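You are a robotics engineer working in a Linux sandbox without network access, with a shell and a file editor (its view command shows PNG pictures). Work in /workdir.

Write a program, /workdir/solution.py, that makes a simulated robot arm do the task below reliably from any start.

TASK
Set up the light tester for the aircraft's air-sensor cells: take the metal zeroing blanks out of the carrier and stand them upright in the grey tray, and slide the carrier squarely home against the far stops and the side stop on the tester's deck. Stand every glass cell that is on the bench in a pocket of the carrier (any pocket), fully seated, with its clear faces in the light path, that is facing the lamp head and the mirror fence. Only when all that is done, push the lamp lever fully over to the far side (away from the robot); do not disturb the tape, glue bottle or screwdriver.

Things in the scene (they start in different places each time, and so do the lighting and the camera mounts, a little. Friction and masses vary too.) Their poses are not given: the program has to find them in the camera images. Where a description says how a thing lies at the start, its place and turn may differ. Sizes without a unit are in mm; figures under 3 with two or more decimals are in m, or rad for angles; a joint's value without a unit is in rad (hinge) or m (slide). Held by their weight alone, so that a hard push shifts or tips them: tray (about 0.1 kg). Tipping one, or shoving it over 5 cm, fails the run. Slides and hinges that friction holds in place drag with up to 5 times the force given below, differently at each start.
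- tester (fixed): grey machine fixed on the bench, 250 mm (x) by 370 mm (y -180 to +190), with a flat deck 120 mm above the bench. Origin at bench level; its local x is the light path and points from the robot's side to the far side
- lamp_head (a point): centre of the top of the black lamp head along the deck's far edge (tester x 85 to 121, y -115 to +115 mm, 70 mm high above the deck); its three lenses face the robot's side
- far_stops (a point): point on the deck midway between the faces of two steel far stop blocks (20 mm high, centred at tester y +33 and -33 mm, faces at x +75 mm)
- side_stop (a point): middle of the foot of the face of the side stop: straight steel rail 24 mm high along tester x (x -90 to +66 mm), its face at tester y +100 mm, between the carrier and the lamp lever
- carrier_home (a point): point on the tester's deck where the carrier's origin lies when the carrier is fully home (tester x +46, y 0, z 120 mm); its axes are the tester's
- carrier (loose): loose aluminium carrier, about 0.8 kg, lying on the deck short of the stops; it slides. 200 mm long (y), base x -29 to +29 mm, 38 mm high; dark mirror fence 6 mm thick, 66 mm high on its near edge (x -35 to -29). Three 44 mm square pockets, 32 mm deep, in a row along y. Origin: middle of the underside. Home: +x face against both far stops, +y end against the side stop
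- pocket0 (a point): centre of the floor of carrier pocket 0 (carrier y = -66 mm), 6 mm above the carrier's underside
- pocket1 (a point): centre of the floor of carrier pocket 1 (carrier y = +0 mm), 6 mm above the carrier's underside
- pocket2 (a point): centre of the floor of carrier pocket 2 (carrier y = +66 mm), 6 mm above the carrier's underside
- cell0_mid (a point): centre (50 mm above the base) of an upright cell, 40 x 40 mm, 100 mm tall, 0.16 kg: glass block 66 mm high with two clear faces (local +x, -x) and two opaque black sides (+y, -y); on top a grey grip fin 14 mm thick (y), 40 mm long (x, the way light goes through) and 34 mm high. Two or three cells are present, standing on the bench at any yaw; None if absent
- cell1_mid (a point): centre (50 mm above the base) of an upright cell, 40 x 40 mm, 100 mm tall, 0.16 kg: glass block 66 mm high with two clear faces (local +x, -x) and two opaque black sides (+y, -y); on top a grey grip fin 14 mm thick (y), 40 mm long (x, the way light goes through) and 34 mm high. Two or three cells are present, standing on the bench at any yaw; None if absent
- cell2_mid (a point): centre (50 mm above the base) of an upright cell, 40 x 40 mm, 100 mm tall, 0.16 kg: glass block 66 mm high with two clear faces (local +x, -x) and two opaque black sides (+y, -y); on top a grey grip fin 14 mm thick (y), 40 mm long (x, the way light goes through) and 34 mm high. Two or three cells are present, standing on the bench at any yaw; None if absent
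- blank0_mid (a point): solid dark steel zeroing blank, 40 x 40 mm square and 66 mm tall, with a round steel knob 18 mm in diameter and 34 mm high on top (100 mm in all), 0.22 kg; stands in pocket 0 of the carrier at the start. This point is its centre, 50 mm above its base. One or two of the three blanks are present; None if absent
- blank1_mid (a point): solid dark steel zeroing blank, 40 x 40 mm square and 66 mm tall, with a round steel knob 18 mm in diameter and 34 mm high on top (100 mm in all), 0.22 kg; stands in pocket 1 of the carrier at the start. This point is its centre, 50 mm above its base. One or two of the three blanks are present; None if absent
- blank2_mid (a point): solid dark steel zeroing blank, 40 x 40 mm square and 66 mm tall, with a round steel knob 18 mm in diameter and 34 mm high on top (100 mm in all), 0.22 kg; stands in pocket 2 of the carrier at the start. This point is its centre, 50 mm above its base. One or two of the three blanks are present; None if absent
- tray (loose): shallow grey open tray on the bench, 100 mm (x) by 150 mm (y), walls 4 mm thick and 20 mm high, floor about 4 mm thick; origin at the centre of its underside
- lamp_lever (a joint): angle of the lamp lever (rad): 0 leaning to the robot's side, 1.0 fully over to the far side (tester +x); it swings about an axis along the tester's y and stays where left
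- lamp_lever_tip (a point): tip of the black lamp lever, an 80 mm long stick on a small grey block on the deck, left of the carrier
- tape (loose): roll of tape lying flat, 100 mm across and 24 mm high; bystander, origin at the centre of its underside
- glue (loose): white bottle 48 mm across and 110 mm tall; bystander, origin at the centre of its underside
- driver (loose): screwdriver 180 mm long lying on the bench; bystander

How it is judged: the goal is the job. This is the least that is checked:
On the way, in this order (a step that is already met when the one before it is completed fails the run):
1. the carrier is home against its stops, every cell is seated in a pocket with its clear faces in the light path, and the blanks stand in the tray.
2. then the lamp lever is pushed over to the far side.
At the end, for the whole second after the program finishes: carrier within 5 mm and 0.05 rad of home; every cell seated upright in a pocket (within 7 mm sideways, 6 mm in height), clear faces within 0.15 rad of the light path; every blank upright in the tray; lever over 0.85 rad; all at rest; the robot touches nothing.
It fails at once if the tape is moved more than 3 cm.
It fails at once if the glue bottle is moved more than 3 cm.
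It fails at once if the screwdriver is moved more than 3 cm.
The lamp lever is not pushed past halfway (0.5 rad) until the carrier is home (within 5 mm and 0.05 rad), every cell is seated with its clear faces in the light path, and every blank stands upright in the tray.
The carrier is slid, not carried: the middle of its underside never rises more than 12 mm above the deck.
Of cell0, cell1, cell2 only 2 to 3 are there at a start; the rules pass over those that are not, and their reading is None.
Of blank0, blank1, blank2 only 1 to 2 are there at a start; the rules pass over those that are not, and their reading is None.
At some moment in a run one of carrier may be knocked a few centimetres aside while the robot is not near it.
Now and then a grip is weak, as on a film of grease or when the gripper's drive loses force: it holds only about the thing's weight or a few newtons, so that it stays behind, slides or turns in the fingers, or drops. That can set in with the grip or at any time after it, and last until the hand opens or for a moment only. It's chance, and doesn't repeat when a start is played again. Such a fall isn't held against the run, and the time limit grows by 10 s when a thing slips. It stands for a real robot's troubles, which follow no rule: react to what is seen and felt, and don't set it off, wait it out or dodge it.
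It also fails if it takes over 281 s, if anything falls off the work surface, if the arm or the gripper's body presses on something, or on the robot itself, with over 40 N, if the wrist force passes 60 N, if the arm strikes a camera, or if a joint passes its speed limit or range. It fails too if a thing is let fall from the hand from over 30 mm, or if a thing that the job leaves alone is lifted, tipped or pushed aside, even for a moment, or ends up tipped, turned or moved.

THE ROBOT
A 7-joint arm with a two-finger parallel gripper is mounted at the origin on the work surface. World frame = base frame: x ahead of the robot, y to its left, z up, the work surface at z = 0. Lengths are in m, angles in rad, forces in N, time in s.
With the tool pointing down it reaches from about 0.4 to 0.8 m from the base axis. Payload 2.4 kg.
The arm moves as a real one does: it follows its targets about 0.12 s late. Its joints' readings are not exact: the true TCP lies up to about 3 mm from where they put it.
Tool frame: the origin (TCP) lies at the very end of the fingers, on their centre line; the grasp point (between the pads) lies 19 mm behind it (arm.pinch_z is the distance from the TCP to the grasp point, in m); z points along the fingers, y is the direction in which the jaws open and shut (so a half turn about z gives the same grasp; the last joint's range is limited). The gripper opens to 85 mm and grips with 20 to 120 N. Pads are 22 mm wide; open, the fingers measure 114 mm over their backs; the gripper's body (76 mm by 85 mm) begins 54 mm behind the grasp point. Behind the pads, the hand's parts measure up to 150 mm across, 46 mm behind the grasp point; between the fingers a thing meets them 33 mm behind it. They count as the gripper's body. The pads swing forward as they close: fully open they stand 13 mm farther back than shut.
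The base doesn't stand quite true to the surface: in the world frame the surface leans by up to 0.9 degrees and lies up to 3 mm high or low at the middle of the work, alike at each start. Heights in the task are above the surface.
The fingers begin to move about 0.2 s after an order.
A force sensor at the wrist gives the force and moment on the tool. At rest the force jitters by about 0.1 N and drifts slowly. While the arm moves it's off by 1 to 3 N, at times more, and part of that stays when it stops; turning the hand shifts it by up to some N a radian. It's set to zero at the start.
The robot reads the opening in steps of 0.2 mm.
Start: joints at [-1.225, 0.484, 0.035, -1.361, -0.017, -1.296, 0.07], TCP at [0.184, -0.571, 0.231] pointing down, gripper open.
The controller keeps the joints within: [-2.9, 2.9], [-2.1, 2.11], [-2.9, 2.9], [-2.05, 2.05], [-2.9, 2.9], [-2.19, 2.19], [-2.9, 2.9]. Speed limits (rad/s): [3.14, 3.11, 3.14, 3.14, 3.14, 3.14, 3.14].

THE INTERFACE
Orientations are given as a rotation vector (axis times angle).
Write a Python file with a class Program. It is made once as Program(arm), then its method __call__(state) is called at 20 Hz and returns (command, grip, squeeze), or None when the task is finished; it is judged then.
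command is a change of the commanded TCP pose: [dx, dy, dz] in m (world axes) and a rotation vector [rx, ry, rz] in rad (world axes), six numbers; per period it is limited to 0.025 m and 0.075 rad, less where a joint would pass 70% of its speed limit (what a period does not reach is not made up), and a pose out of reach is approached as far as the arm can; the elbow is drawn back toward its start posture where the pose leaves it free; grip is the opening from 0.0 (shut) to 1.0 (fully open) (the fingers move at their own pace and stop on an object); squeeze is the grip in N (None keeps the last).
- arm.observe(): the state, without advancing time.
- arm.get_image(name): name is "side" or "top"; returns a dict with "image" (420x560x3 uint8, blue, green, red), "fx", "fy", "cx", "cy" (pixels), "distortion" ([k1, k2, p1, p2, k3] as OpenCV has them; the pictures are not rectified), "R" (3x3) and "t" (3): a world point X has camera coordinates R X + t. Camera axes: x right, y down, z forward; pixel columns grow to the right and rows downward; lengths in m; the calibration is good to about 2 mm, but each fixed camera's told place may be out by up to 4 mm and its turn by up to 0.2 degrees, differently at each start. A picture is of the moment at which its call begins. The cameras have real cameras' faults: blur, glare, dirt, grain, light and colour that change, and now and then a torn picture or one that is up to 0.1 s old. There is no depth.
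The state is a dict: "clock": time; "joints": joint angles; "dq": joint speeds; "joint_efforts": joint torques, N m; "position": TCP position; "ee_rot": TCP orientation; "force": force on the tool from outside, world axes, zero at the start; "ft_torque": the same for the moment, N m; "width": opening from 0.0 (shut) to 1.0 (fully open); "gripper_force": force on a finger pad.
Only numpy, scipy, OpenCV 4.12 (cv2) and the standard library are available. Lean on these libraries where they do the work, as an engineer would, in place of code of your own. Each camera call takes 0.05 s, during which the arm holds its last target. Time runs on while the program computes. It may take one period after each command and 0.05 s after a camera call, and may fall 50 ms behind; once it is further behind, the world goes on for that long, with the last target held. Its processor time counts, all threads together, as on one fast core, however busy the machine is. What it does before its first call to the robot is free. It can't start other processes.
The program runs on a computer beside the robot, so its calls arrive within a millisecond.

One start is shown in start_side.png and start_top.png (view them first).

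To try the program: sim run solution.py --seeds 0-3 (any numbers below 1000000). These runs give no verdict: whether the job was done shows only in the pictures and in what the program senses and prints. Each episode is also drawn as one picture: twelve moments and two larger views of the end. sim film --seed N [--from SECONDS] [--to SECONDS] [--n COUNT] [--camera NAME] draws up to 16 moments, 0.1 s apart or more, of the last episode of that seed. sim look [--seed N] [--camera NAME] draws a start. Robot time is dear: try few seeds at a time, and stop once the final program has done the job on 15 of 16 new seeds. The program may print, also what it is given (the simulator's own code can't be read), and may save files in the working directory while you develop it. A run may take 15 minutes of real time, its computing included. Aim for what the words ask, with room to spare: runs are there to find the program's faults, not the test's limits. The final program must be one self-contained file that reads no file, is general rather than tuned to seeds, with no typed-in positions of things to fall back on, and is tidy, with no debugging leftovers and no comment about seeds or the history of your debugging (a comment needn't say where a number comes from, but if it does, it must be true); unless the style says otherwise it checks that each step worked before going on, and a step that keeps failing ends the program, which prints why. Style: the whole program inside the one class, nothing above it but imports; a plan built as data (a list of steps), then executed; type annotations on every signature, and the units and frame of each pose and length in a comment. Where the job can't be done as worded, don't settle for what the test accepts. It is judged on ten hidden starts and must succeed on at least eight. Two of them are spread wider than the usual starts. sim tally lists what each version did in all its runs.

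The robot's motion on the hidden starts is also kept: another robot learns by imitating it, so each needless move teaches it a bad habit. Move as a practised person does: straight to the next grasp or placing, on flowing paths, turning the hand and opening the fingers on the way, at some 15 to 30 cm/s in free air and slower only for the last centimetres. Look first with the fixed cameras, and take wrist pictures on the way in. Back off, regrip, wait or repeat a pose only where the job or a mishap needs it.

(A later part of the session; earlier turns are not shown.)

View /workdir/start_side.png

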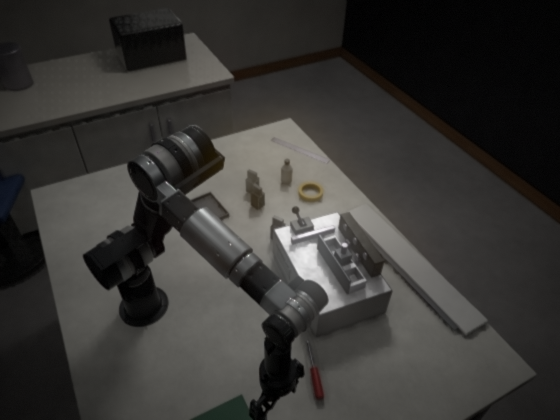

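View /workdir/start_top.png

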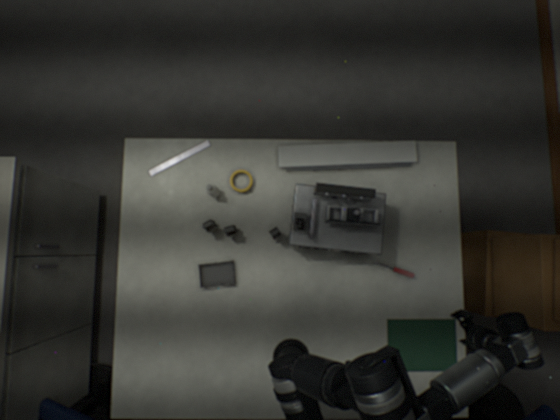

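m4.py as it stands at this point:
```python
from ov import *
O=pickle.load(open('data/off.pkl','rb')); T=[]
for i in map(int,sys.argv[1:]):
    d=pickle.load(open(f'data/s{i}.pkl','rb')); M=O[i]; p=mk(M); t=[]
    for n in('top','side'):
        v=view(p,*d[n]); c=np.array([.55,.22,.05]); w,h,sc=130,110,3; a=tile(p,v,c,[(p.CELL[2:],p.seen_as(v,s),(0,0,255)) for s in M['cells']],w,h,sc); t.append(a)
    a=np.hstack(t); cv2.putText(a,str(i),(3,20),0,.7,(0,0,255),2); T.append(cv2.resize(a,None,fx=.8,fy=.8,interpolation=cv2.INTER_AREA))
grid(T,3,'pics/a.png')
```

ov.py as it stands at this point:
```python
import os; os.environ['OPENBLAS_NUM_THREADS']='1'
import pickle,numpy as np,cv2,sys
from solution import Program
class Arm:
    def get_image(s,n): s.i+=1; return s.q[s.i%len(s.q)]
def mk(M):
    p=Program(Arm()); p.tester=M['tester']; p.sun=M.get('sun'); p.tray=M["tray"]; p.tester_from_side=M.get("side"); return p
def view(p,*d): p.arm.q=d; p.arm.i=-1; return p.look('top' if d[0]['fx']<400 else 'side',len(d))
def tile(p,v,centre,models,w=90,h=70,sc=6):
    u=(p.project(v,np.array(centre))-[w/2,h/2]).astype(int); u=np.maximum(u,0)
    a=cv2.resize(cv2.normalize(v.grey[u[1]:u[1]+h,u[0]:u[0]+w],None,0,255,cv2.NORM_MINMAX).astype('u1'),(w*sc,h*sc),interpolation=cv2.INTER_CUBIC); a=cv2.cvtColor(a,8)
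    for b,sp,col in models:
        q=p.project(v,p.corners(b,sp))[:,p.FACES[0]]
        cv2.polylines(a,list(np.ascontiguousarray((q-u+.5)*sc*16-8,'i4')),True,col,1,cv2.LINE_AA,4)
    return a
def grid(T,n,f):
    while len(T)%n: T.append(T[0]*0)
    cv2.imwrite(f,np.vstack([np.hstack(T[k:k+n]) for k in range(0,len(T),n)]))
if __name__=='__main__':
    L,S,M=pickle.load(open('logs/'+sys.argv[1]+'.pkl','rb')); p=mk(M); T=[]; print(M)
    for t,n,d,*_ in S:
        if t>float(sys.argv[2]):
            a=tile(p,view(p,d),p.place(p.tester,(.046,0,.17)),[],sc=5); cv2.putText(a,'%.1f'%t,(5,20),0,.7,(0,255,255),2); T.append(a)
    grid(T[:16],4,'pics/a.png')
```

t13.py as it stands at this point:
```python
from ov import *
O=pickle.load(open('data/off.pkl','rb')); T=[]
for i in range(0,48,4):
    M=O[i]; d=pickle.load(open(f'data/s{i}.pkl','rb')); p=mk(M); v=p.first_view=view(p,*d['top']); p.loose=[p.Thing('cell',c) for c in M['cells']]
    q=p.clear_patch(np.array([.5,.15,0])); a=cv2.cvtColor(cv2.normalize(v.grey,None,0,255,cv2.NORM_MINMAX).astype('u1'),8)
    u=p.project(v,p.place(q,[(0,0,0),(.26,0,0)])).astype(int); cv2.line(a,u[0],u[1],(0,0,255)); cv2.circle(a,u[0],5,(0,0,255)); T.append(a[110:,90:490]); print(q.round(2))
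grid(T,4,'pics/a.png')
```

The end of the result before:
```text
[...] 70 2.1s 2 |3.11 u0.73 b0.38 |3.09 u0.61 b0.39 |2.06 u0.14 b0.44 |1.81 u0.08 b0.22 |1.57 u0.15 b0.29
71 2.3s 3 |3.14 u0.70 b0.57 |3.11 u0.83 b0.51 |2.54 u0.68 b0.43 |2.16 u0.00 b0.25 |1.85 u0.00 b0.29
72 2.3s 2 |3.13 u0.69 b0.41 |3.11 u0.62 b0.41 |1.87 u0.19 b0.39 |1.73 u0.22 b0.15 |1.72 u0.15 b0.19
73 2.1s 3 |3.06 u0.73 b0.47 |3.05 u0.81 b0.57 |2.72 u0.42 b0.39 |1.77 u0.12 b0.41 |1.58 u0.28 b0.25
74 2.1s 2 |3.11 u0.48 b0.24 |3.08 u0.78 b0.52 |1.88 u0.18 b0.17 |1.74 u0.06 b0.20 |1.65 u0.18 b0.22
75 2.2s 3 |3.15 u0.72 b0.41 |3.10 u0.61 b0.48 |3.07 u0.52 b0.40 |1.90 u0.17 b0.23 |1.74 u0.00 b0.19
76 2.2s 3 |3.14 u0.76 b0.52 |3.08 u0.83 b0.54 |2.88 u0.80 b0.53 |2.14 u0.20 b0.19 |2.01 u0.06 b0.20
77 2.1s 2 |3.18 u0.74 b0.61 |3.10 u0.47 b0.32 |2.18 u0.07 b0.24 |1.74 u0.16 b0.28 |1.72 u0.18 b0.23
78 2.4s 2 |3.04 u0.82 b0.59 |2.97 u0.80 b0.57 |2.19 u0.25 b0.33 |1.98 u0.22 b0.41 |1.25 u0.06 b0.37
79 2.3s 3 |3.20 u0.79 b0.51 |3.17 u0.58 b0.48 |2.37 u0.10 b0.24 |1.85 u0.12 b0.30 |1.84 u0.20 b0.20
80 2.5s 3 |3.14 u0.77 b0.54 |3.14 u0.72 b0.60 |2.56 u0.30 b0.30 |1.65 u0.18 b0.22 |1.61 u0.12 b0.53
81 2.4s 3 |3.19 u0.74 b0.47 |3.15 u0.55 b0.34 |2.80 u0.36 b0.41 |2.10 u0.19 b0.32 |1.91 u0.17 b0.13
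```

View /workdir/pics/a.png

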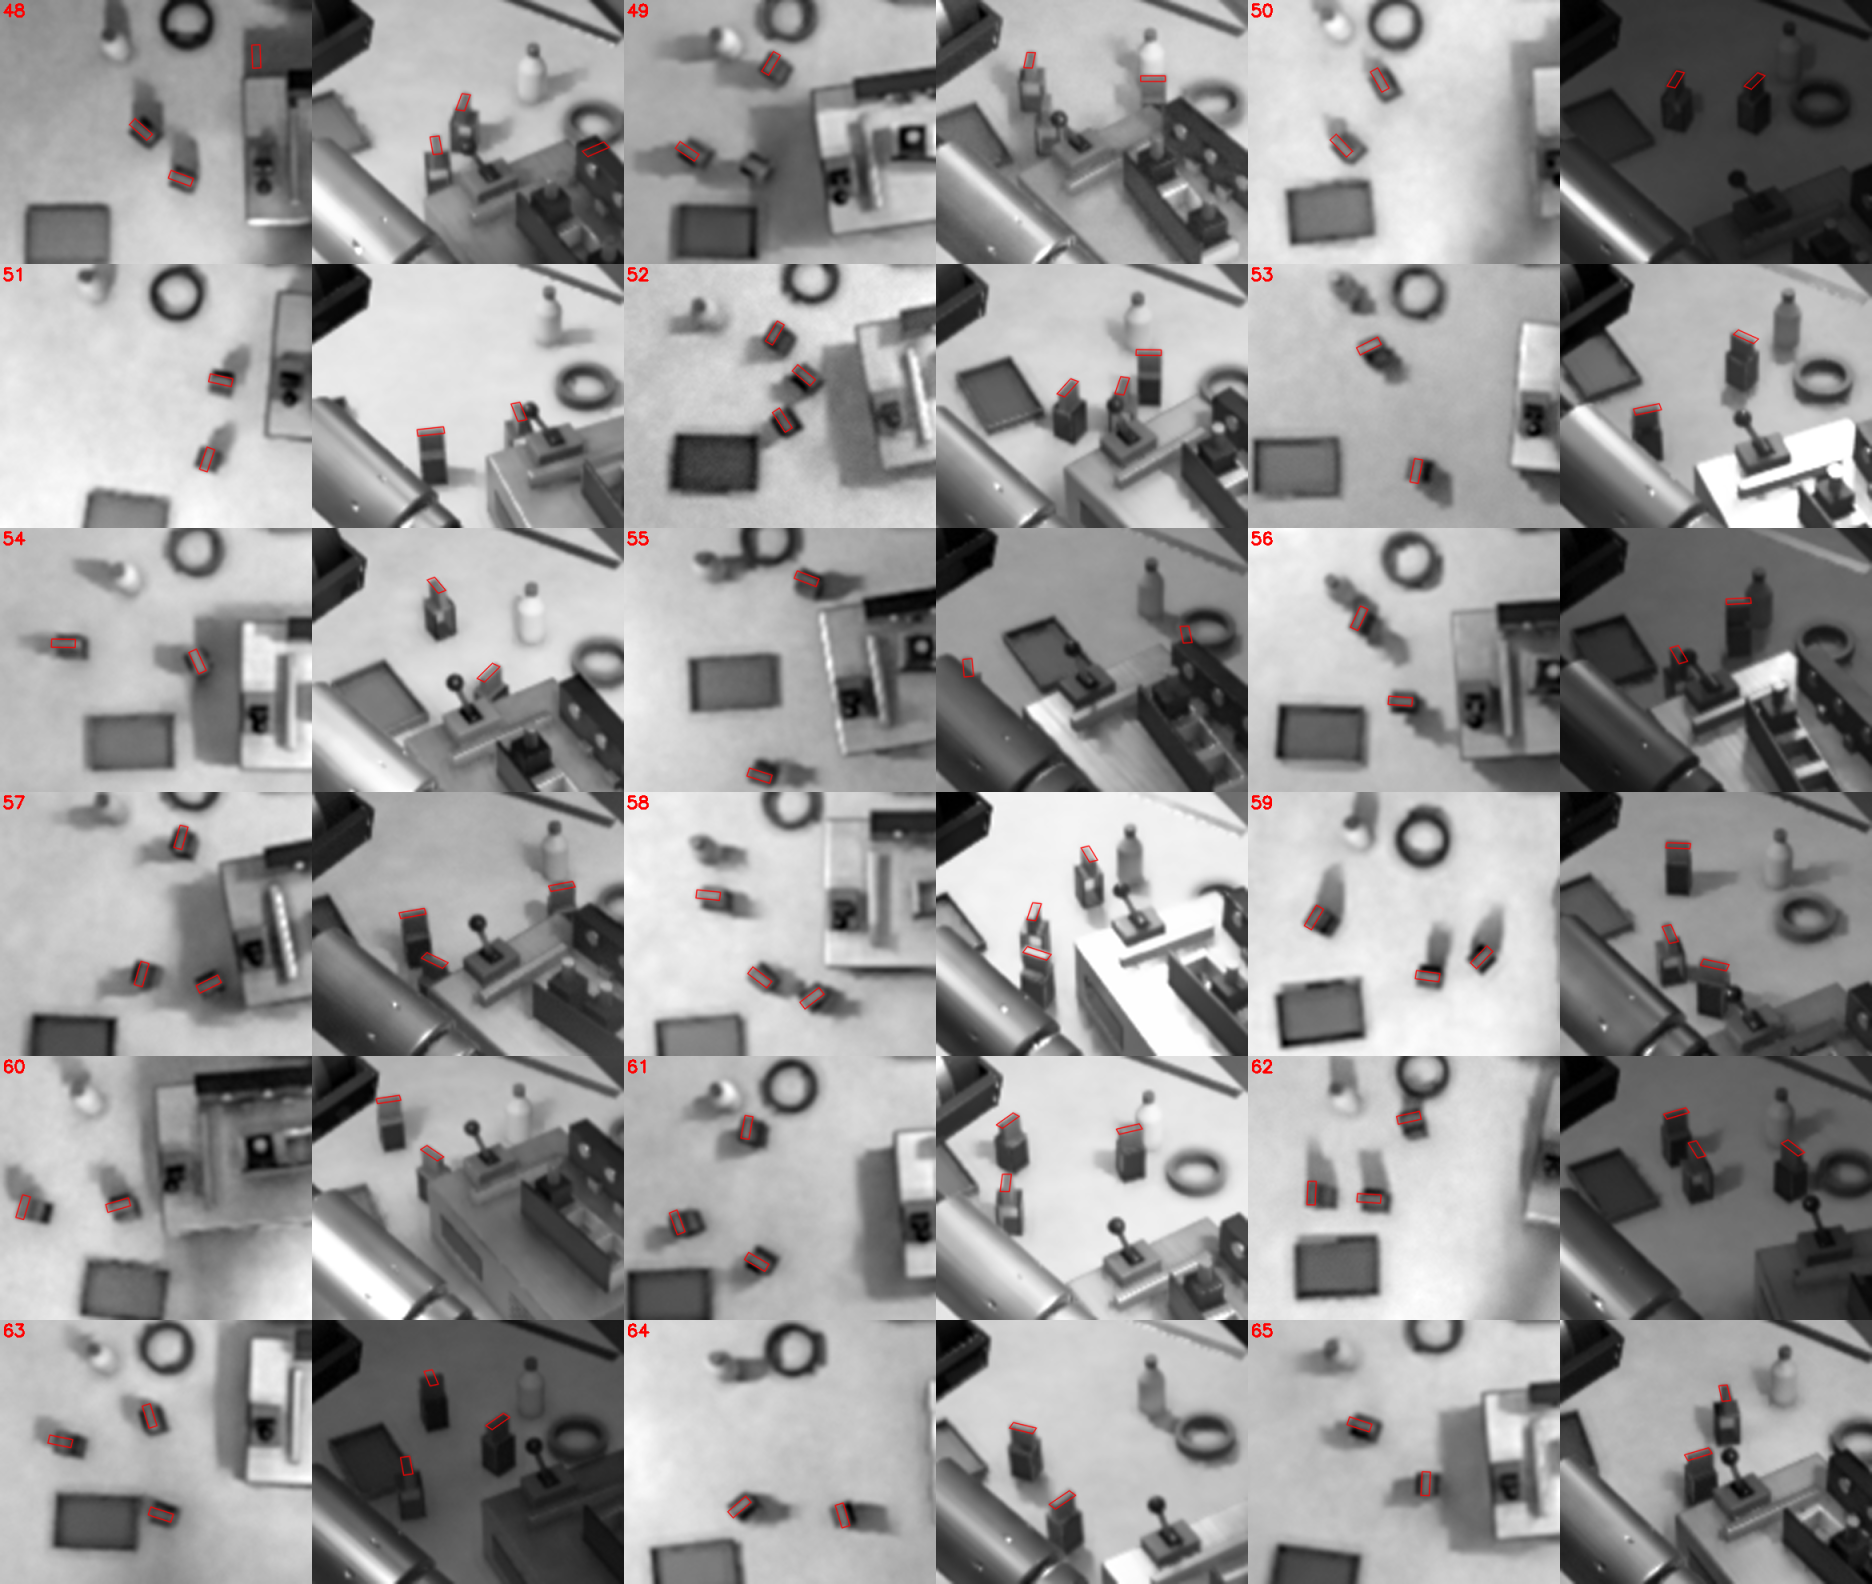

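```bash
cd /workdir && python3 m4.py $(seq 66 81); python3 -c "
import pickle;O=pickle.load(open('data/off.pkl','rb'))
for i in 49,54,79: print(i,[(s*1e3).round().tolist() for s in O[i]['sites'][:12]],[(round(r[0],2),(r[1]*1e3).round().tolist()) for r in O[i]['rated']],O[i]['sun'],sep='\n ')"
```

View /workdir/pics/a.png

```text
49
 [[511.0, 374.0, 1047.0], [665.0, 236.0, 2618.0], [701.0, 406.0, 0.0], [496.0, 477.0, 0.0], [489.0, 261.0, 1047.0], [747.0, 256.0, 2094.0], [657.0, 305.0, 1571.0], [704.0, 363.0, 1571.0], [871.0, 73.0, 0.0], [804.0, 184.0, 1047.0]]
 [(np.float64(2.96), [512.0, 373.0, 1004.0]), (2.72, [666.0, 234.0, 2635.0]), (2.0, [515.0, 250.0, 1149.0]), (1.82, [705.0, 405.0, 84.0]), (1.78, [495.0, 449.0, 1786.0]), (np.float64(1.74), [747.0, 230.0, 17.0]), (1.58, [661.0, 306.0, -89.0])]
 [-0.08847862  0.80915398]
54
 [[576.0, 379.0, 1571.0], [708.0, 333.0, 2618.0], [557.0, 185.0, 262.0], [545.0, 146.0, 524.0], [609.0, 136.0, 0.0], [772.0, 118.0, 262.0], [213.0, -399.0, 262.0], [220.0, -248.0, 0.0]]
 [(np.float64(3.1), [574.0, 376.0, 1582.0]), (np.float64(2.23), [549.0, 149.0, 460.0]), (1.93, [612.0, 101.0, -262.0]), (np.float64(1.89), [780.0, 120.0, 556.0]), (1.7, [723.0, 353.0, 1126.0]), (1.39, [216.0, -401.0, 239.0])]
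 [0.15198826 0.87091448]
79
 [[440.0, 172.0, 0.0], [553.0, 184.0, 2618.0], [492.0, -373.0, 262.0], [587.0, 141.0, 2618.0], [787.0, 305.0, 1571.0], [723.0, 228.0, 2880.0], [745.0, 324.0, 0.0]]
 [(np.float64(3.2), [440.0, 171.0, -53.0]), (np.float64(3.17), [555.0, 183.0, 2634.0]), (2.37, [495.0, -374.0, 156.0]), (1.85, [786.0, 304.0, 1979.0]), (1.84, [718.0, 227.0, 2853.0])]
 [ 0.43080392 -0.58174817]
```

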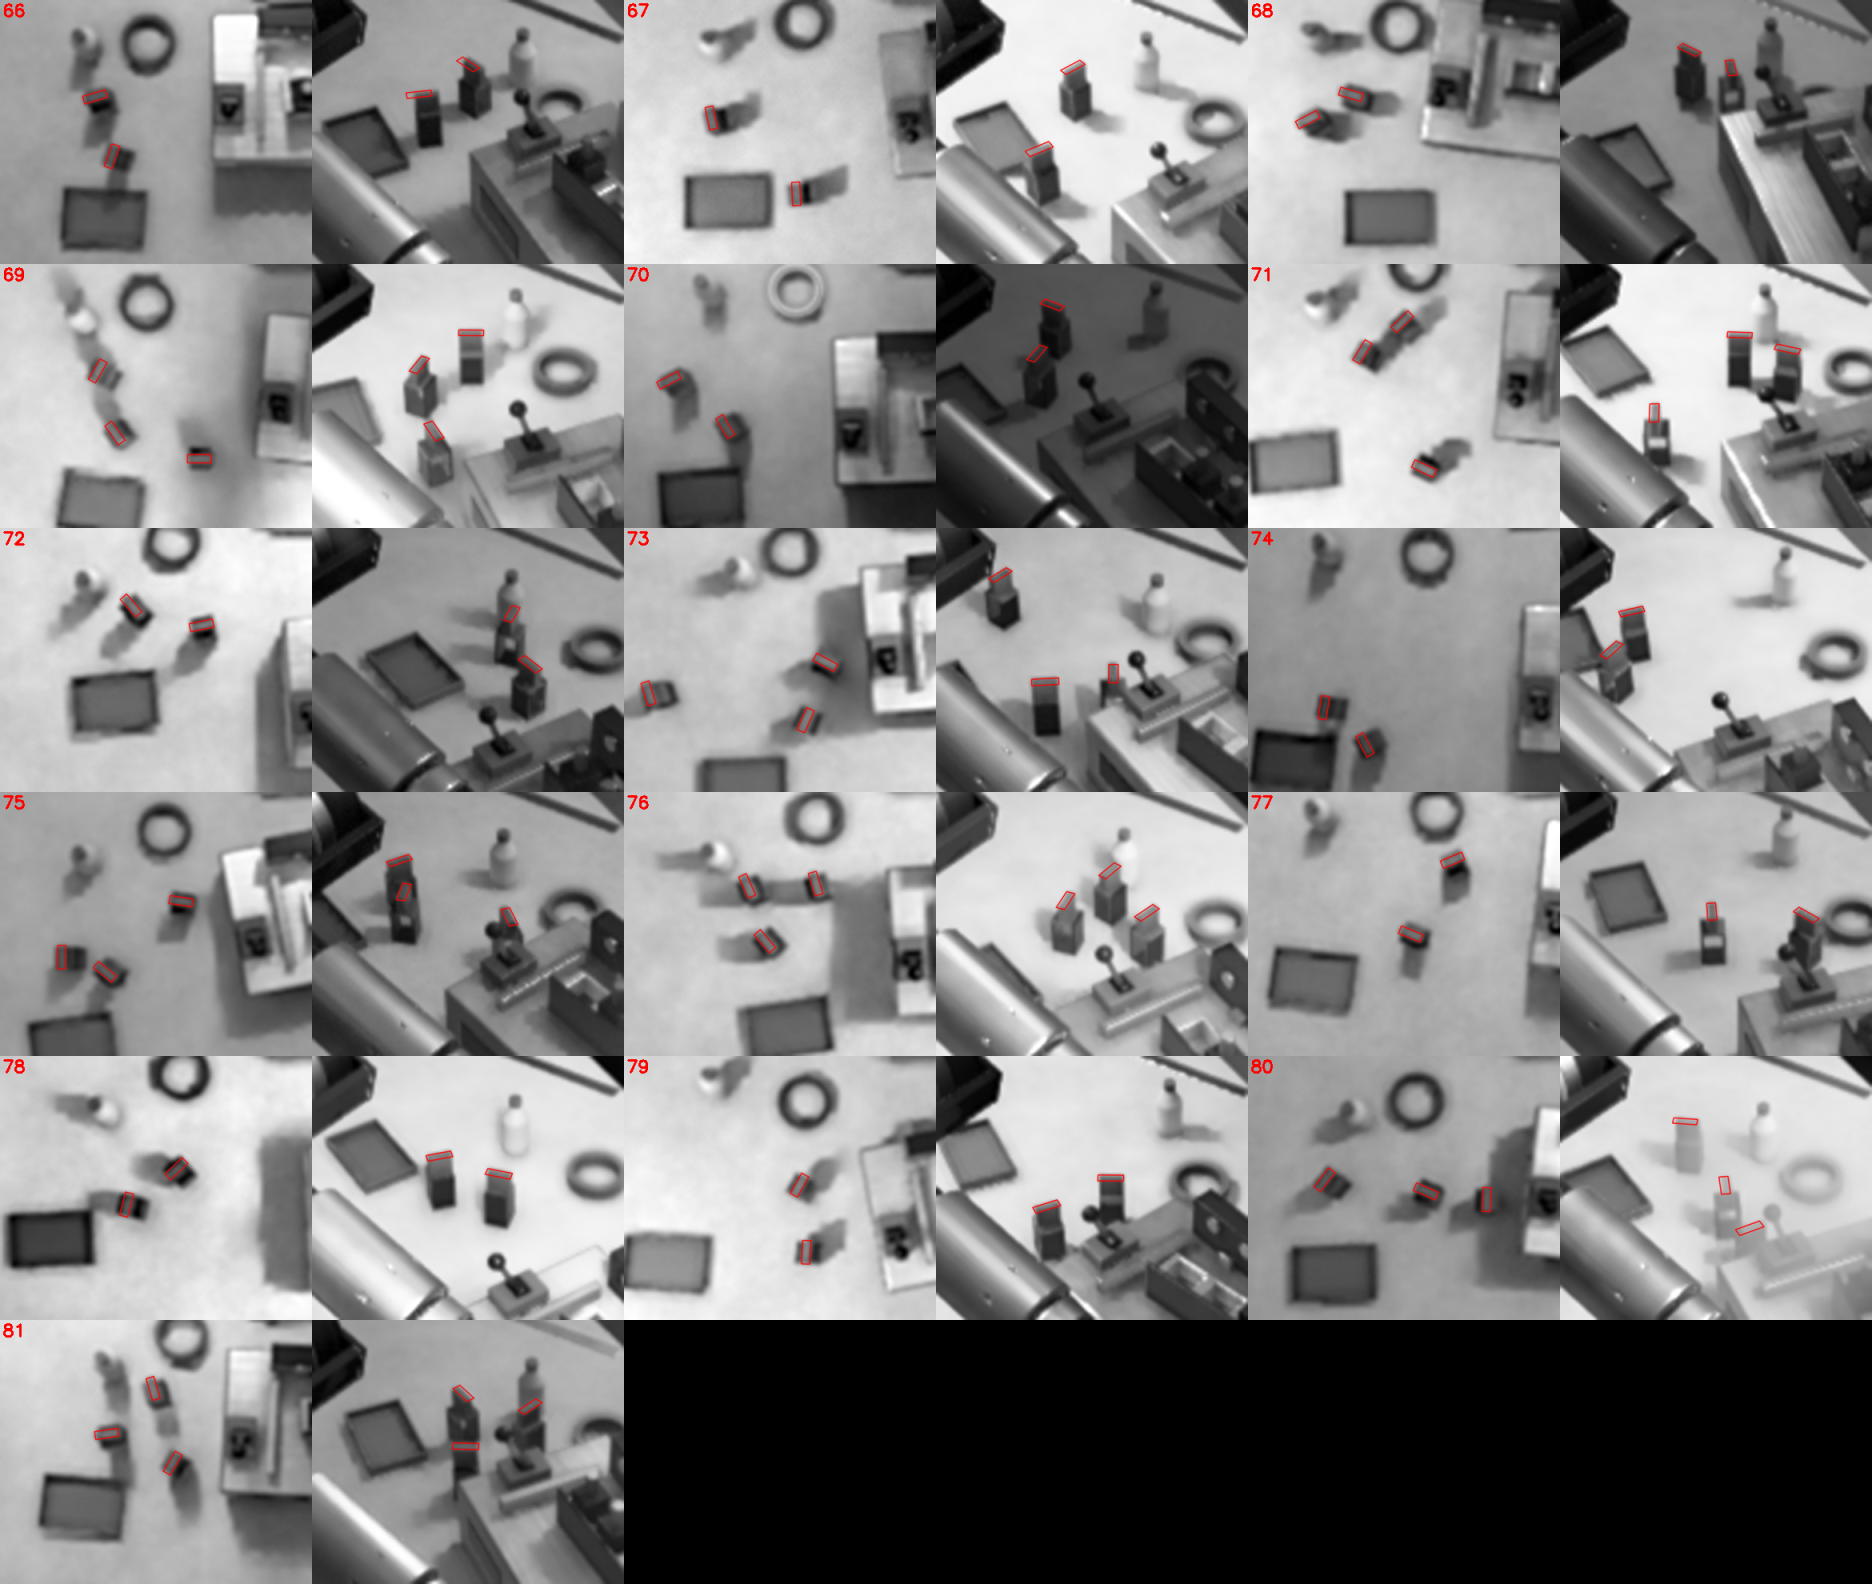

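```bash
cd /workdir && cp solution.py sol_v1.py && cp data/off.pkl data/off_v1.pkl && cat > t19.py <<'E'
from ov import *
O=pickle.load(open('data/off.pkl','rb')); T=[]
for i in (48,49,54,79,10,12,80,57,68,20,9,73):
    d=pickle.load(open(f'data/s{i}.pkl','rb')); M=O[i]; p=mk(M); v=view(p,*d['top']); g=v.grey
    c=cv2.morphologyEx(cv2.GaussianBlur(g,(0,0),.7),cv2.MORPH_CLOSE,cv2.getStructuringElement(cv2.MORPH_ELLIPSE,(15,15)))
    for x in g*230/np.percentile(g[150:300,180:400],95),g/c*220:
        a=cv2.resize(np.clip(x,0,255).astype('u1')[140:300,170:410],None,fx=2,fy=2,interpolation=cv2.INTER_CUBIC); cv2.putText(a,str(i),(3,20),0,.7,0,2); T.append(a)
grid(T,4,'pics/a.png')
E
python3 t19.py; grep -c . solution.py
```

View /workdir/pics/a.png

```text
1134
```

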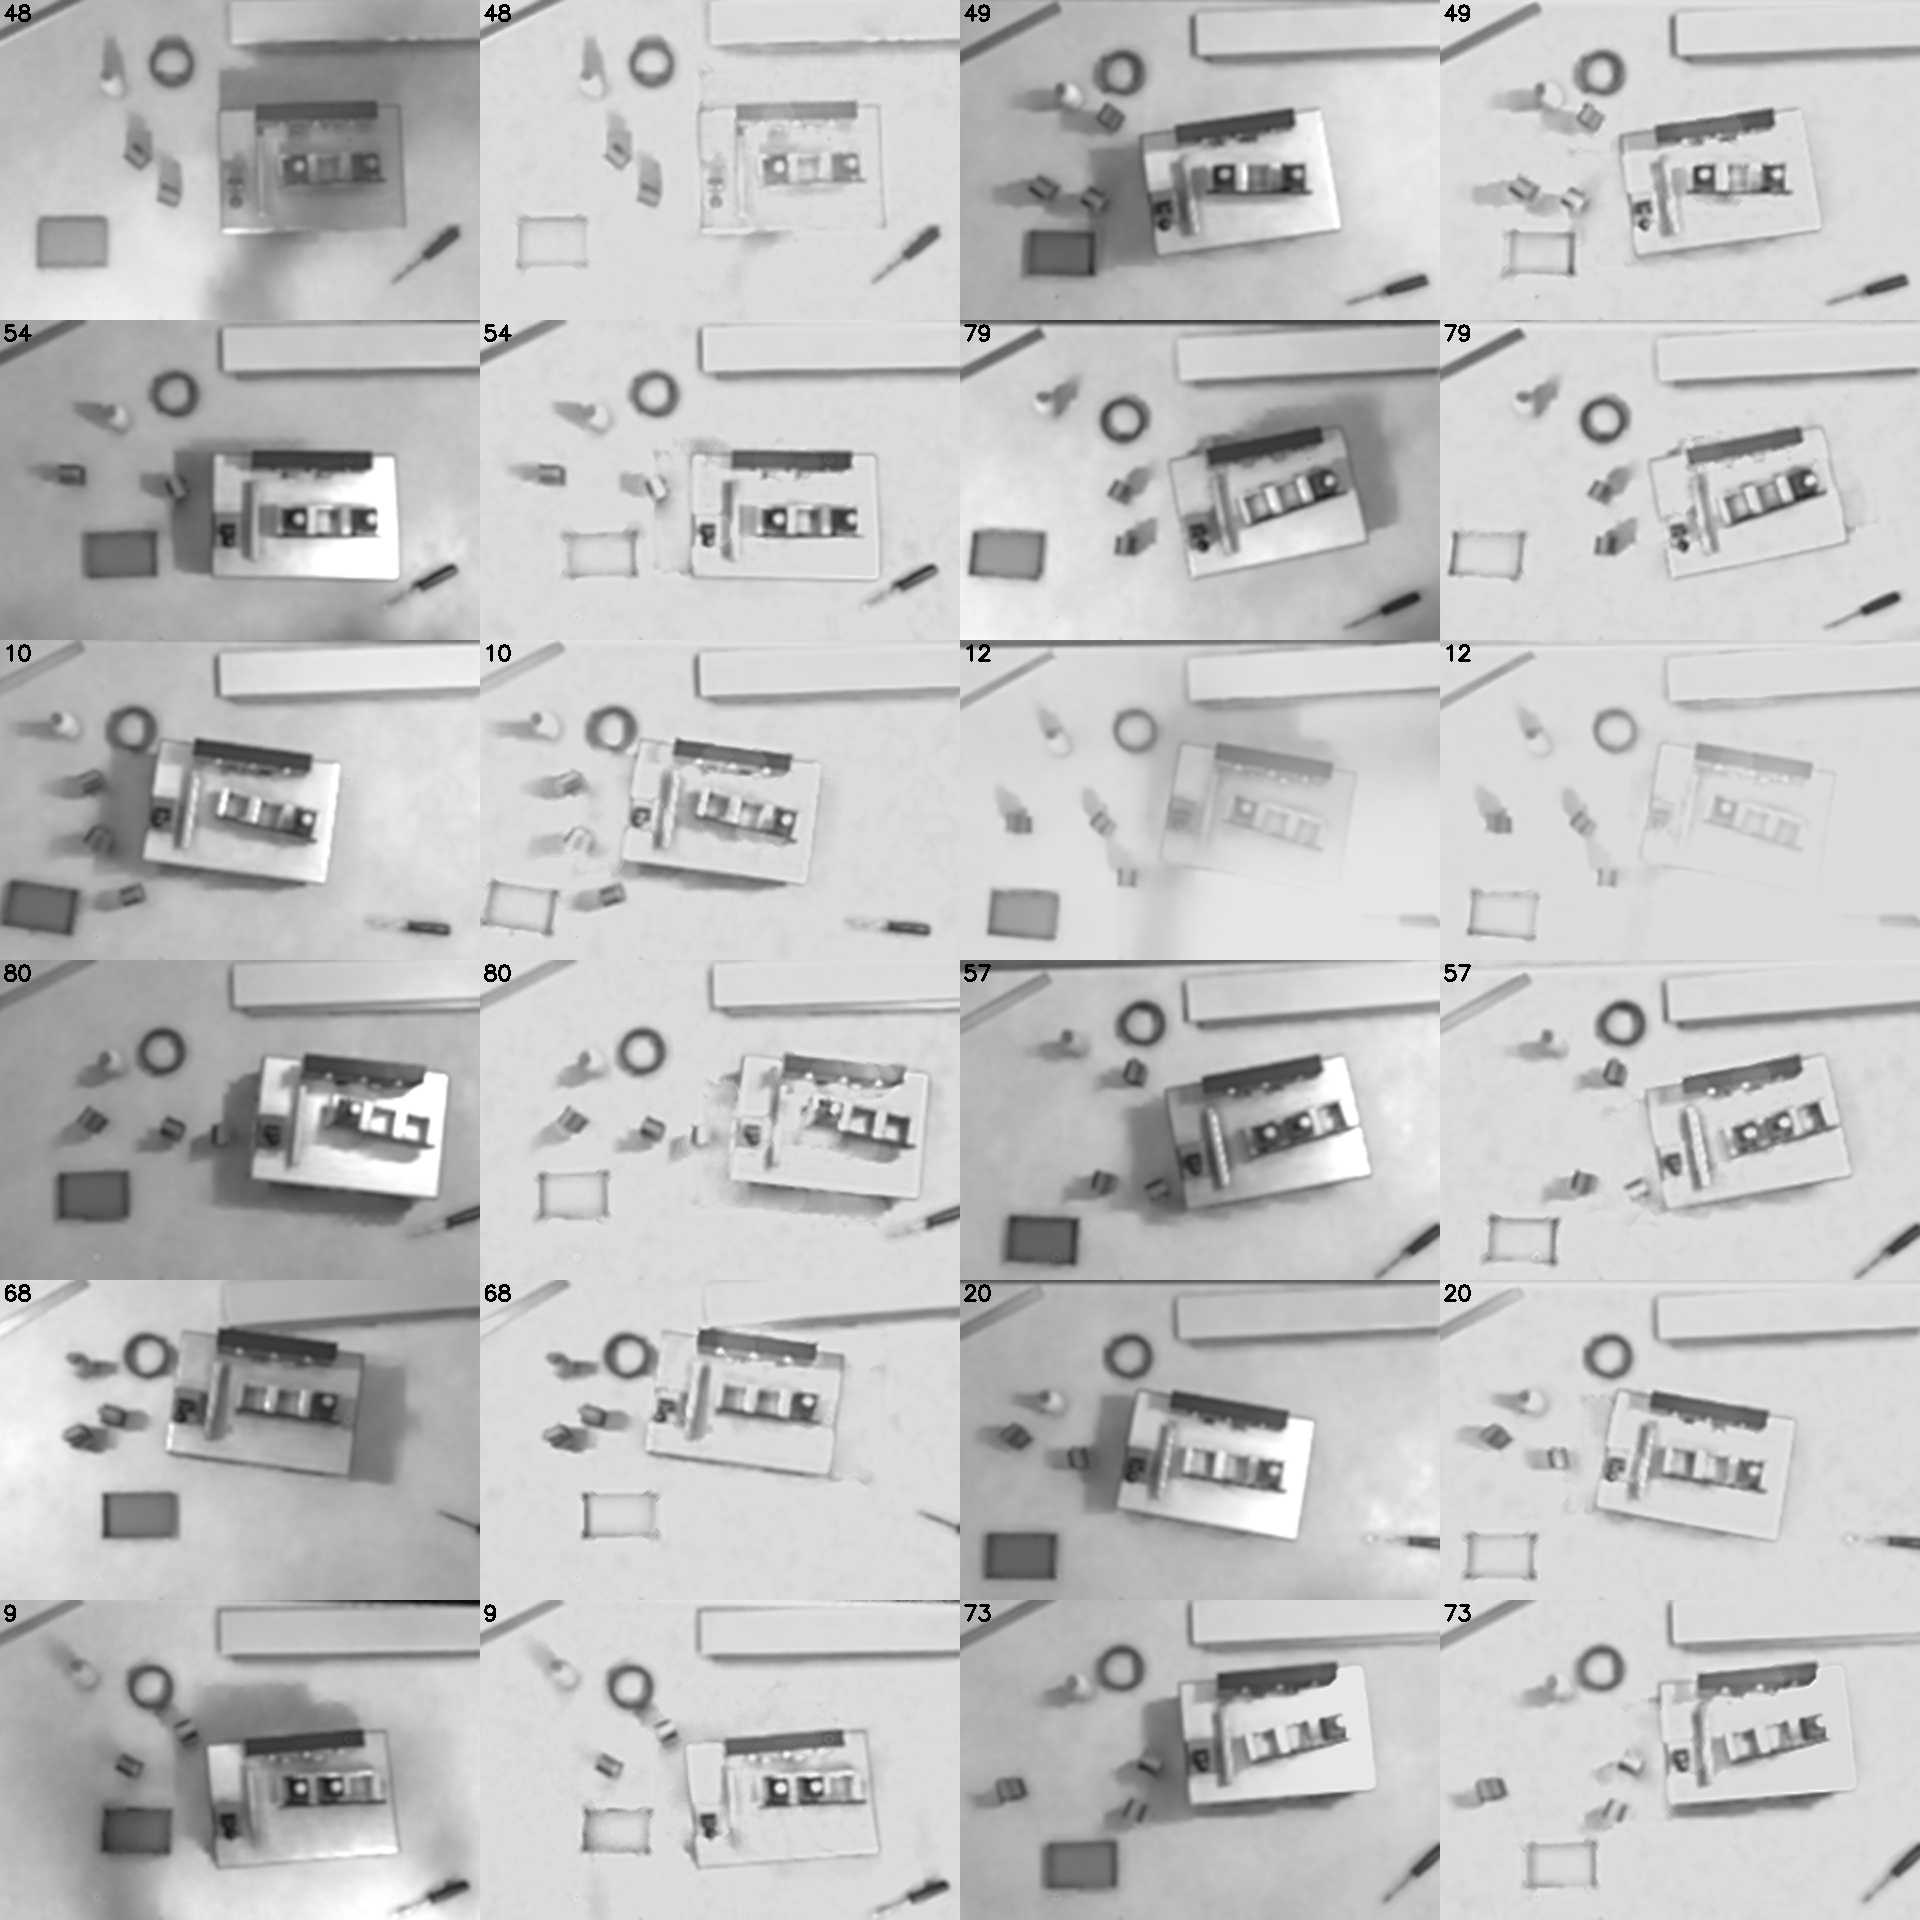

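```bash
cd /workdir && cat > t20.py <<'E'
from ov import *
from dataclasses import replace
from multiprocessing import Pool
import time
O=pickle.load(open('data/off_v1.pkl','rb'))
SH=np.array([(-20,20,-20,20,0,66,-.4,-.25,0),(-20,20,-7,7,66,100,0,-.35,0)])
def truth(i):
    c=[x[:2] for x in O[i]['cells']]
    if i in(48,79): c=c[1:]
    if i==49: c.append(np.array([.49,.232]))
    if i<48 and i not in {0,1,4,6,8,10,12,17,23,25,31,37,38,40,41,45,47}: c=c[-2:]
    return c
def one(i):
    d=pickle.load(open(f'data/s{i}.pkl','rb')); M=O[i]; p=mk(M); top=view(p,*d['top']); side=view(p,*d['side'][:2])
    g=top.grey; c=cv2.morphologyEx(cv2.GaussianBlur(g,(0,0),.7),cv2.MORPH_CLOSE,cv2.getStructuringElement(cv2.MORPH_ELLIPSE,(15,15)))
    dark=np.log((c+10)/(g+10)); flat=replace(top,detail=p.detail(-dark))
    yaws=np.arange(12)*np.pi/12
    tiles=[(x,y) for x in np.arange(.28,.81,.13) for y in np.arange(-.6,.66,.13) if .25<np.hypot(x,y)<.9]
    ok=lambda s: not p.near_tester(s[:2],.025) and not (abs(p.relative(p.tray,s)[:2])<(.065,.09)).all()
    t=time.time(); B=[(a,s) for a,s in p.scan(flat,SH,tiles,17,yaws,count=40,apart=.03) if ok(s)][:6]; t=time.time()-t
    C=[(0,0,s) for site in M['sites'][:7] for _,s in p.scan(top,p.cell_model,[site[:2]],8,yaws,count=3,apart=.006,sun=p.sun)]+[(1,k,s) for k,(a,s) in enumerate(B)]
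    R=[]
    for src,k,s in C:
        f=p.fit(top,p.cell_model(s[2]),s,p.sun,p.TESTER_BULK,rounds=6,margin=3); q=f.spot
        m=p.scan(top,p.cell_model,[q[:2]],1,[q[2]],sun=p.sun)[0][0]; m2=p.match(flat,SH,q)
        pts=np.array([[(x,y,z) for x in(-.012,0,.012)] for y,z in((-.014,.066),(0,.1),(.014,.066))]); px=p.project(top,p.place(q,pts)).astype('f4')
        v=cv2.remap(dark,px,None,cv2.INTER_LINEAR).mean(1)
        u=p.scan(side,p.CELL,[q[:2]],2,[q[2]])[0][0]; b=p.scan(side,p.BOTTLE,[q[:2]],7,[0.])[0][0]
        e=[np.hypot(*(q[:2]-c)) for c in truth(i)]
        R.append(dict(i=i,src=src,k=k,q=q,m=m,m2=m2,L=f.likeness,v=v,u=u,b=b,e=min(e),j=int(np.argmin(e))))
    return R
if __name__=='__main__':
    R=Pool(4).map(one,range(82)); pickle.dump(R,open('data/cand.pkl','wb'))
E
python3 t20.py; cat > t21.py <<'E'
import pickle,numpy as np
R=pickle.load(open('data/cand.pkl','rb'))
def run(name,sc,n=9):
    P=[];N=[]
    for r in R:
        K=[]
        for c in sorted(r,key=lambda c:-sc(c,r)):
            if all(np.hypot(*(c['q']-k['q'])[:2])>.06 for k in K): K.append(c)
        for c in K: (P if c['e']<.02 else N).append((sc(c,r),c))
    P.sort(key=lambda x:x[0]);N.sort(key=lambda x:-x[0]); print(name,len(P),'moved',[(c['i'],round(c['e']*1e3)) for _,c in P if c['e']>.002])
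    for T,x in(('P',P),('N',N)):
        for s,c in x[:n]: print(T,'%.2f i%d src%d k%d m%.2f m2 %.2f L%.2f u%.2f b%.2f e%.0f'%(s,c['i'],c['src'],c['k'],c['m'],c['m2'],c['L'],c['u'],c['b'],c['e']*1e3),c['v'].round(2),(c['q']*1e3).round())
def side(c,s): return s+(np.clip(2*(c['u']-.3),0,.4) if c['u']>c['b'] else -.5*(c['b']>.55))
if __name__=='__main__':
    run('old',lambda c,r:side(c,c['m']+c['L']))
    run('max',lambda c,r:side(c,max(c['m'],c['m2'])+c['L']))
    run('m2',lambda c,r:side(c,c['m2']+c['L']))
E
python3 t21.py
```

```text
old 195 moved []
P 2.21 i54 src0 k0 m0.57 m2 0.62 L1.53 u0.36 b0.26 e0 [ 0.2  -0.02  0.42] [549. 149. 460.]
P 2.32 i9 src0 k0 m0.59 m2 0.75 L1.73 u0.24 b0.38 e0 [0.31 0.01 0.67] [ 632.  120. 2064.]
P 2.42 i10 src0 k0 m0.52 m2 0.45 L1.50 u0.61 b0.46 e0 [0.2  0.02 0.1 ] [ 494.  312. 2539.]
P 2.49 i20 src0 k0 m0.69 m2 0.69 L1.80 u0.28 b0.31 e0 [0.37 0.16 0.47] [549. 267. 235.]
P 2.55 i57 src0 k0 m0.79 m2 0.85 L1.76 u0.31 b0.32 e0 [0.45 0.01 0.27] [ 445.  132. 2000.]
P 2.55 i71 src0 k0 m0.63 m2 0.60 L1.52 u0.68 b0.43 e0 [0.42 0.32 0.51] [ 678.  220. 2336.]
P 2.61 i23 src0 k0 m0.76 m2 0.72 L1.85 u0.22 b0.32 e0 [0.37 0.16 0.33] [ 511.  192. 2467.]
P 2.63 i80 src0 k0 m0.74 m2 0.64 L1.89 u0.30 b0.31 e0 [ 0.09 -0.01  0.51] [531.  77. -26.]
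P 2.67 i56 src1 k1 m0.73 m2 0.73 L1.54 u0.76 b0.54 e0 [0.37 0.31 0.84] [ 621.  295. 2702.]
N 2.42 i48 src0 k0 m0.59 m2 0.35 L1.84 u0.15 b0.31 e232 [0.02 0.01 0.04] [683.  51.  66.]
N 2.35 i79 src0 k0 m0.63 m2 0.29 L1.72 u0.10 b0.24 e548 [0.02 0.02 0.07] [ 495. -374.  156.]
N 2.34 i40 src1 k3 m0.62 m2 0.69 L1.72 u0.12 b0.27 e232 [-0.   -0.01  0.73] [ 716.  -39. 1392.]
N 2.30 i20 src0 k0 m0.55 m2 0.37 L1.74 u0.17 b0.12 e145 [0.08 0.07 0.09] [ 662.  176. 1345.]
N 2.26 i13 src0 k0 m0.49 m2 0.14 L1.77 u0.04 b0.14 e480 [0.06 0.06 0.08] [ 402. -267.  -48.]
N 2.26 i68 src0 k0 m0.55 m2 0.27 L1.71 u0.01 b0.16 e536 [0.07 0.03 0.03] [ 490. -216. 2904.]
N 2.24 i26 src0 k0 m0.47 m2 0.18 L1.78 u0.17 b0.28 e534 [0.04 0.06 0.09] [ 465. -274.   23.]
N 2.22 i55 src0 k0 m0.41 m2 0.18 L1.81 u0.15 b0.27 e508 [0.01 0.02 0.05] [ 475. -293.  137.]
N 2.21 i78 src0 k0 m0.52 m2 0.32 L1.69 u0.11 b0.32 e274 [0.05 0.06 0.08] [ 399.  -21. 1463.]
max 195 moved []
P 2.26 i54 src0 k0 m0.57 m2 0.62 L1.53 u0.36 b0.26 e0 [ 0.2  -0.02  0.42] [549. 149. 460.]
P 2.42 i10 src0 k0 m0.52 m2 0.45 L1.50 u0.61 b0.46 e0 [0.2  0.02 0.1 ] [ 494.  312. 2539.]
P 2.48 i9 src1 k1 m0.59 m2 0.75 L1.73 u0.24 b0.38 e0 [0.3  0.01 0.67] [ 632.  121. 2061.]
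P 2.49 i20 src0 k0 m0.69 m2 0.69 L1.80 u0.28 b0.31 e0 [0.37 0.16 0.47] [549. 267. 235.]
P 2.55 i71 src0 k0 m0.63 m2 0.60 L1.52 u0.68 b0.43 e0 [0.42 0.32 0.51] [ 678.  220. 2336.]
P 2.60 i57 src0 k0 m0.79 m2 0.85 L1.76 u0.31 b0.32 e0 [0.45 0.01 0.27] [ 445.  132. 2000.]
P 2.61 i23 src0 k0 m0.76 m2 0.72 L1.85 u0.22 b0.32 e0 [0.37 0.16 0.33] [ 511.  192. 2467.]
P 2.63 i80 src0 k0 m0.74 m2 0.64 L1.89 u0.30 b0.31 e0 [ 0.09 -0.01  0.51] [531.  77. -26.]
P 2.67 i56 src1 k1 m0.73 m2 0.73 L1.54 u0.76 b0.54 e0 [0.37 0.31 0.84] [ 621.  295. 2702.]
N 2.42 i48 src0 k0 m0.59 m2 0.35 L1.84 u0.15 b0.31 e232 [0.02 0.01 0.04] [683.  51.  66.]
N 2.40 i40 src1 k3 m0.62 m2 0.69 L1.72 u0.12 b0.27 e232 [-0.   -0.01  0.73] [ 716.  -39. 1392.]
N 2.35 i79 src0 k0 m0.63 m2 0.29 L1.72 u0.10 b0.24 e548 [0.02 0.02 0.07] [ 495. -374.  156.]
N 2.30 i62 src1 k5 m0.38 m2 0.59 L1.54 u0.39 b0.30 e278 [ 0.   -0.04  0.37] [ 794.  -37. 1553.]
N 2.30 i20 src0 k0 m0.55 m2 0.37 L1.74 u0.17 b0.12 e145 [0.08 0.07 0.09] [ 662.  176. 1345.]
N 2.29 i67 src1 k2 m0.31 m2 0.63 L1.66 u0.20 b0.27 e401 [-0.01 -0.02  0.33] [ 801.    3. 1604.]
N 2.29 i20 src1 k2 m0.36 m2 0.62 L1.67 u0.23 b0.20 e361 [-0.01  0.    0.35] [ 806.   13. 1609.]
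N 2.29 i60 src0 k0 m0.56 m2 0.67 L1.61 u0.03 b0.27 e276 [-0.01  0.01  0.68] [ 752.  134. 1657.]
N 2.28 i57 src1 k3 m0.39 m2 0.63 L1.65 u0.00 b0.12 e187 [-0.01 -0.    0.47] [ 799.   19. 1586.]
m2 194 moved []
P 2.26 i54 src0 k0 m0.57 m2 0.62 L1.53 u0.36 b0.26 e0 [ 0.2  -0.02  0.42] [549. 149. 460.]
P 2.48 i9 src1 k1 m0.59 m2 0.75 L1.73 u0.24 b0.38 e0 [0.3  0.01 0.67] [ 632.  121. 2061.]
P 2.48 i20 src0 k0 m0.69 m2 0.69 L1.80 u0.28 b0.31 e0 [0.37 0.16 0.47] [549. 267. 235.]
P 2.51 i71 src0 k0 m0.63 m2 0.60 L1.52 u0.68 b0.43 e0 [0.42 0.32 0.51] [ 678.  220. 2336.]
P 2.52 i49 src1 k1 m0.90 m2 0.65 L1.87 u0.22 b0.30 e0 [0.39 0.23 0.33] [ 666.  234. 2633.]
P 2.53 i80 src0 k0 m0.74 m2 0.64 L1.89 u0.30 b0.31 e0 [ 0.09 -0.01  0.51] [531.  77. -26.]
P 2.57 i23 src0 k0 m0.76 m2 0.72 L1.85 u0.22 b0.32 e0 [0.37 0.16 0.33] [ 511.  192. 2467.]
P 2.57 i55 src0 k0 m0.84 m2 0.70 L1.88 u0.28 b0.28 e0 [0.66 0.38 0.44] [ 687.  169. 1188.]
P 2.59 i41 src1 k2 m0.86 m2 0.72 L1.87 u0.34 b0.45 e0 [0.36 0.21 0.28] [ 683.  157. -108.]
N 2.40 i40 src1 k3 m0.62 m2 0.69 L1.72 u0.12 b0.27 e232 [-0.   -0.01  0.73] [ 716.  -39. 1392.]
N 2.38 i10 src1 k2 m0.50 m2 0.65 L1.33 u0.54 b0.42 e24 [0.14 0.06 0.21] [ 480.  292. 2687.]
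N 2.30 i62 src1 k5 m0.38 m2 0.59 L1.54 u0.39 b0.30 e278 [ 0.   -0.04  0.37] [ 794.  -37. 1553.]
N 2.29 i67 src1 k2 m0.31 m2 0.63 L1.66 u0.20 b0.27 e401 [-0.01 -0.02  0.33] [ 801.    3. 1604.]
N 2.29 i20 src1 k2 m0.36 m2 0.62 L1.67 u0.23 b0.20 e361 [-0.01  0.    0.35] [ 806.   13. 1609.]
N 2.29 i60 src0 k0 m0.56 m2 0.67 L1.61 u0.03 b0.27 e276 [-0.01  0.01  0.68] [ 752.  134. 1657.]
N 2.28 i57 src1 k3 m0.39 m2 0.63 L1.65 u0.00 b0.12 e187 [-0.01 -0.    0.47] [ 799.   19. 1586.]
N 2.26 i68 src1 k1 m0.60 m2 0.65 L1.61 u0.15 b0.32 e304 [ 0.   -0.01  0.8 ] [ 792.   57. 1633.]
N 2.26 i61 src1 k3 m0.47 m2 0.63 L1.63 u0.21 b0.16 e308 [-0.01 -0.02  0.37] [ 806.   10. 1577.]
```

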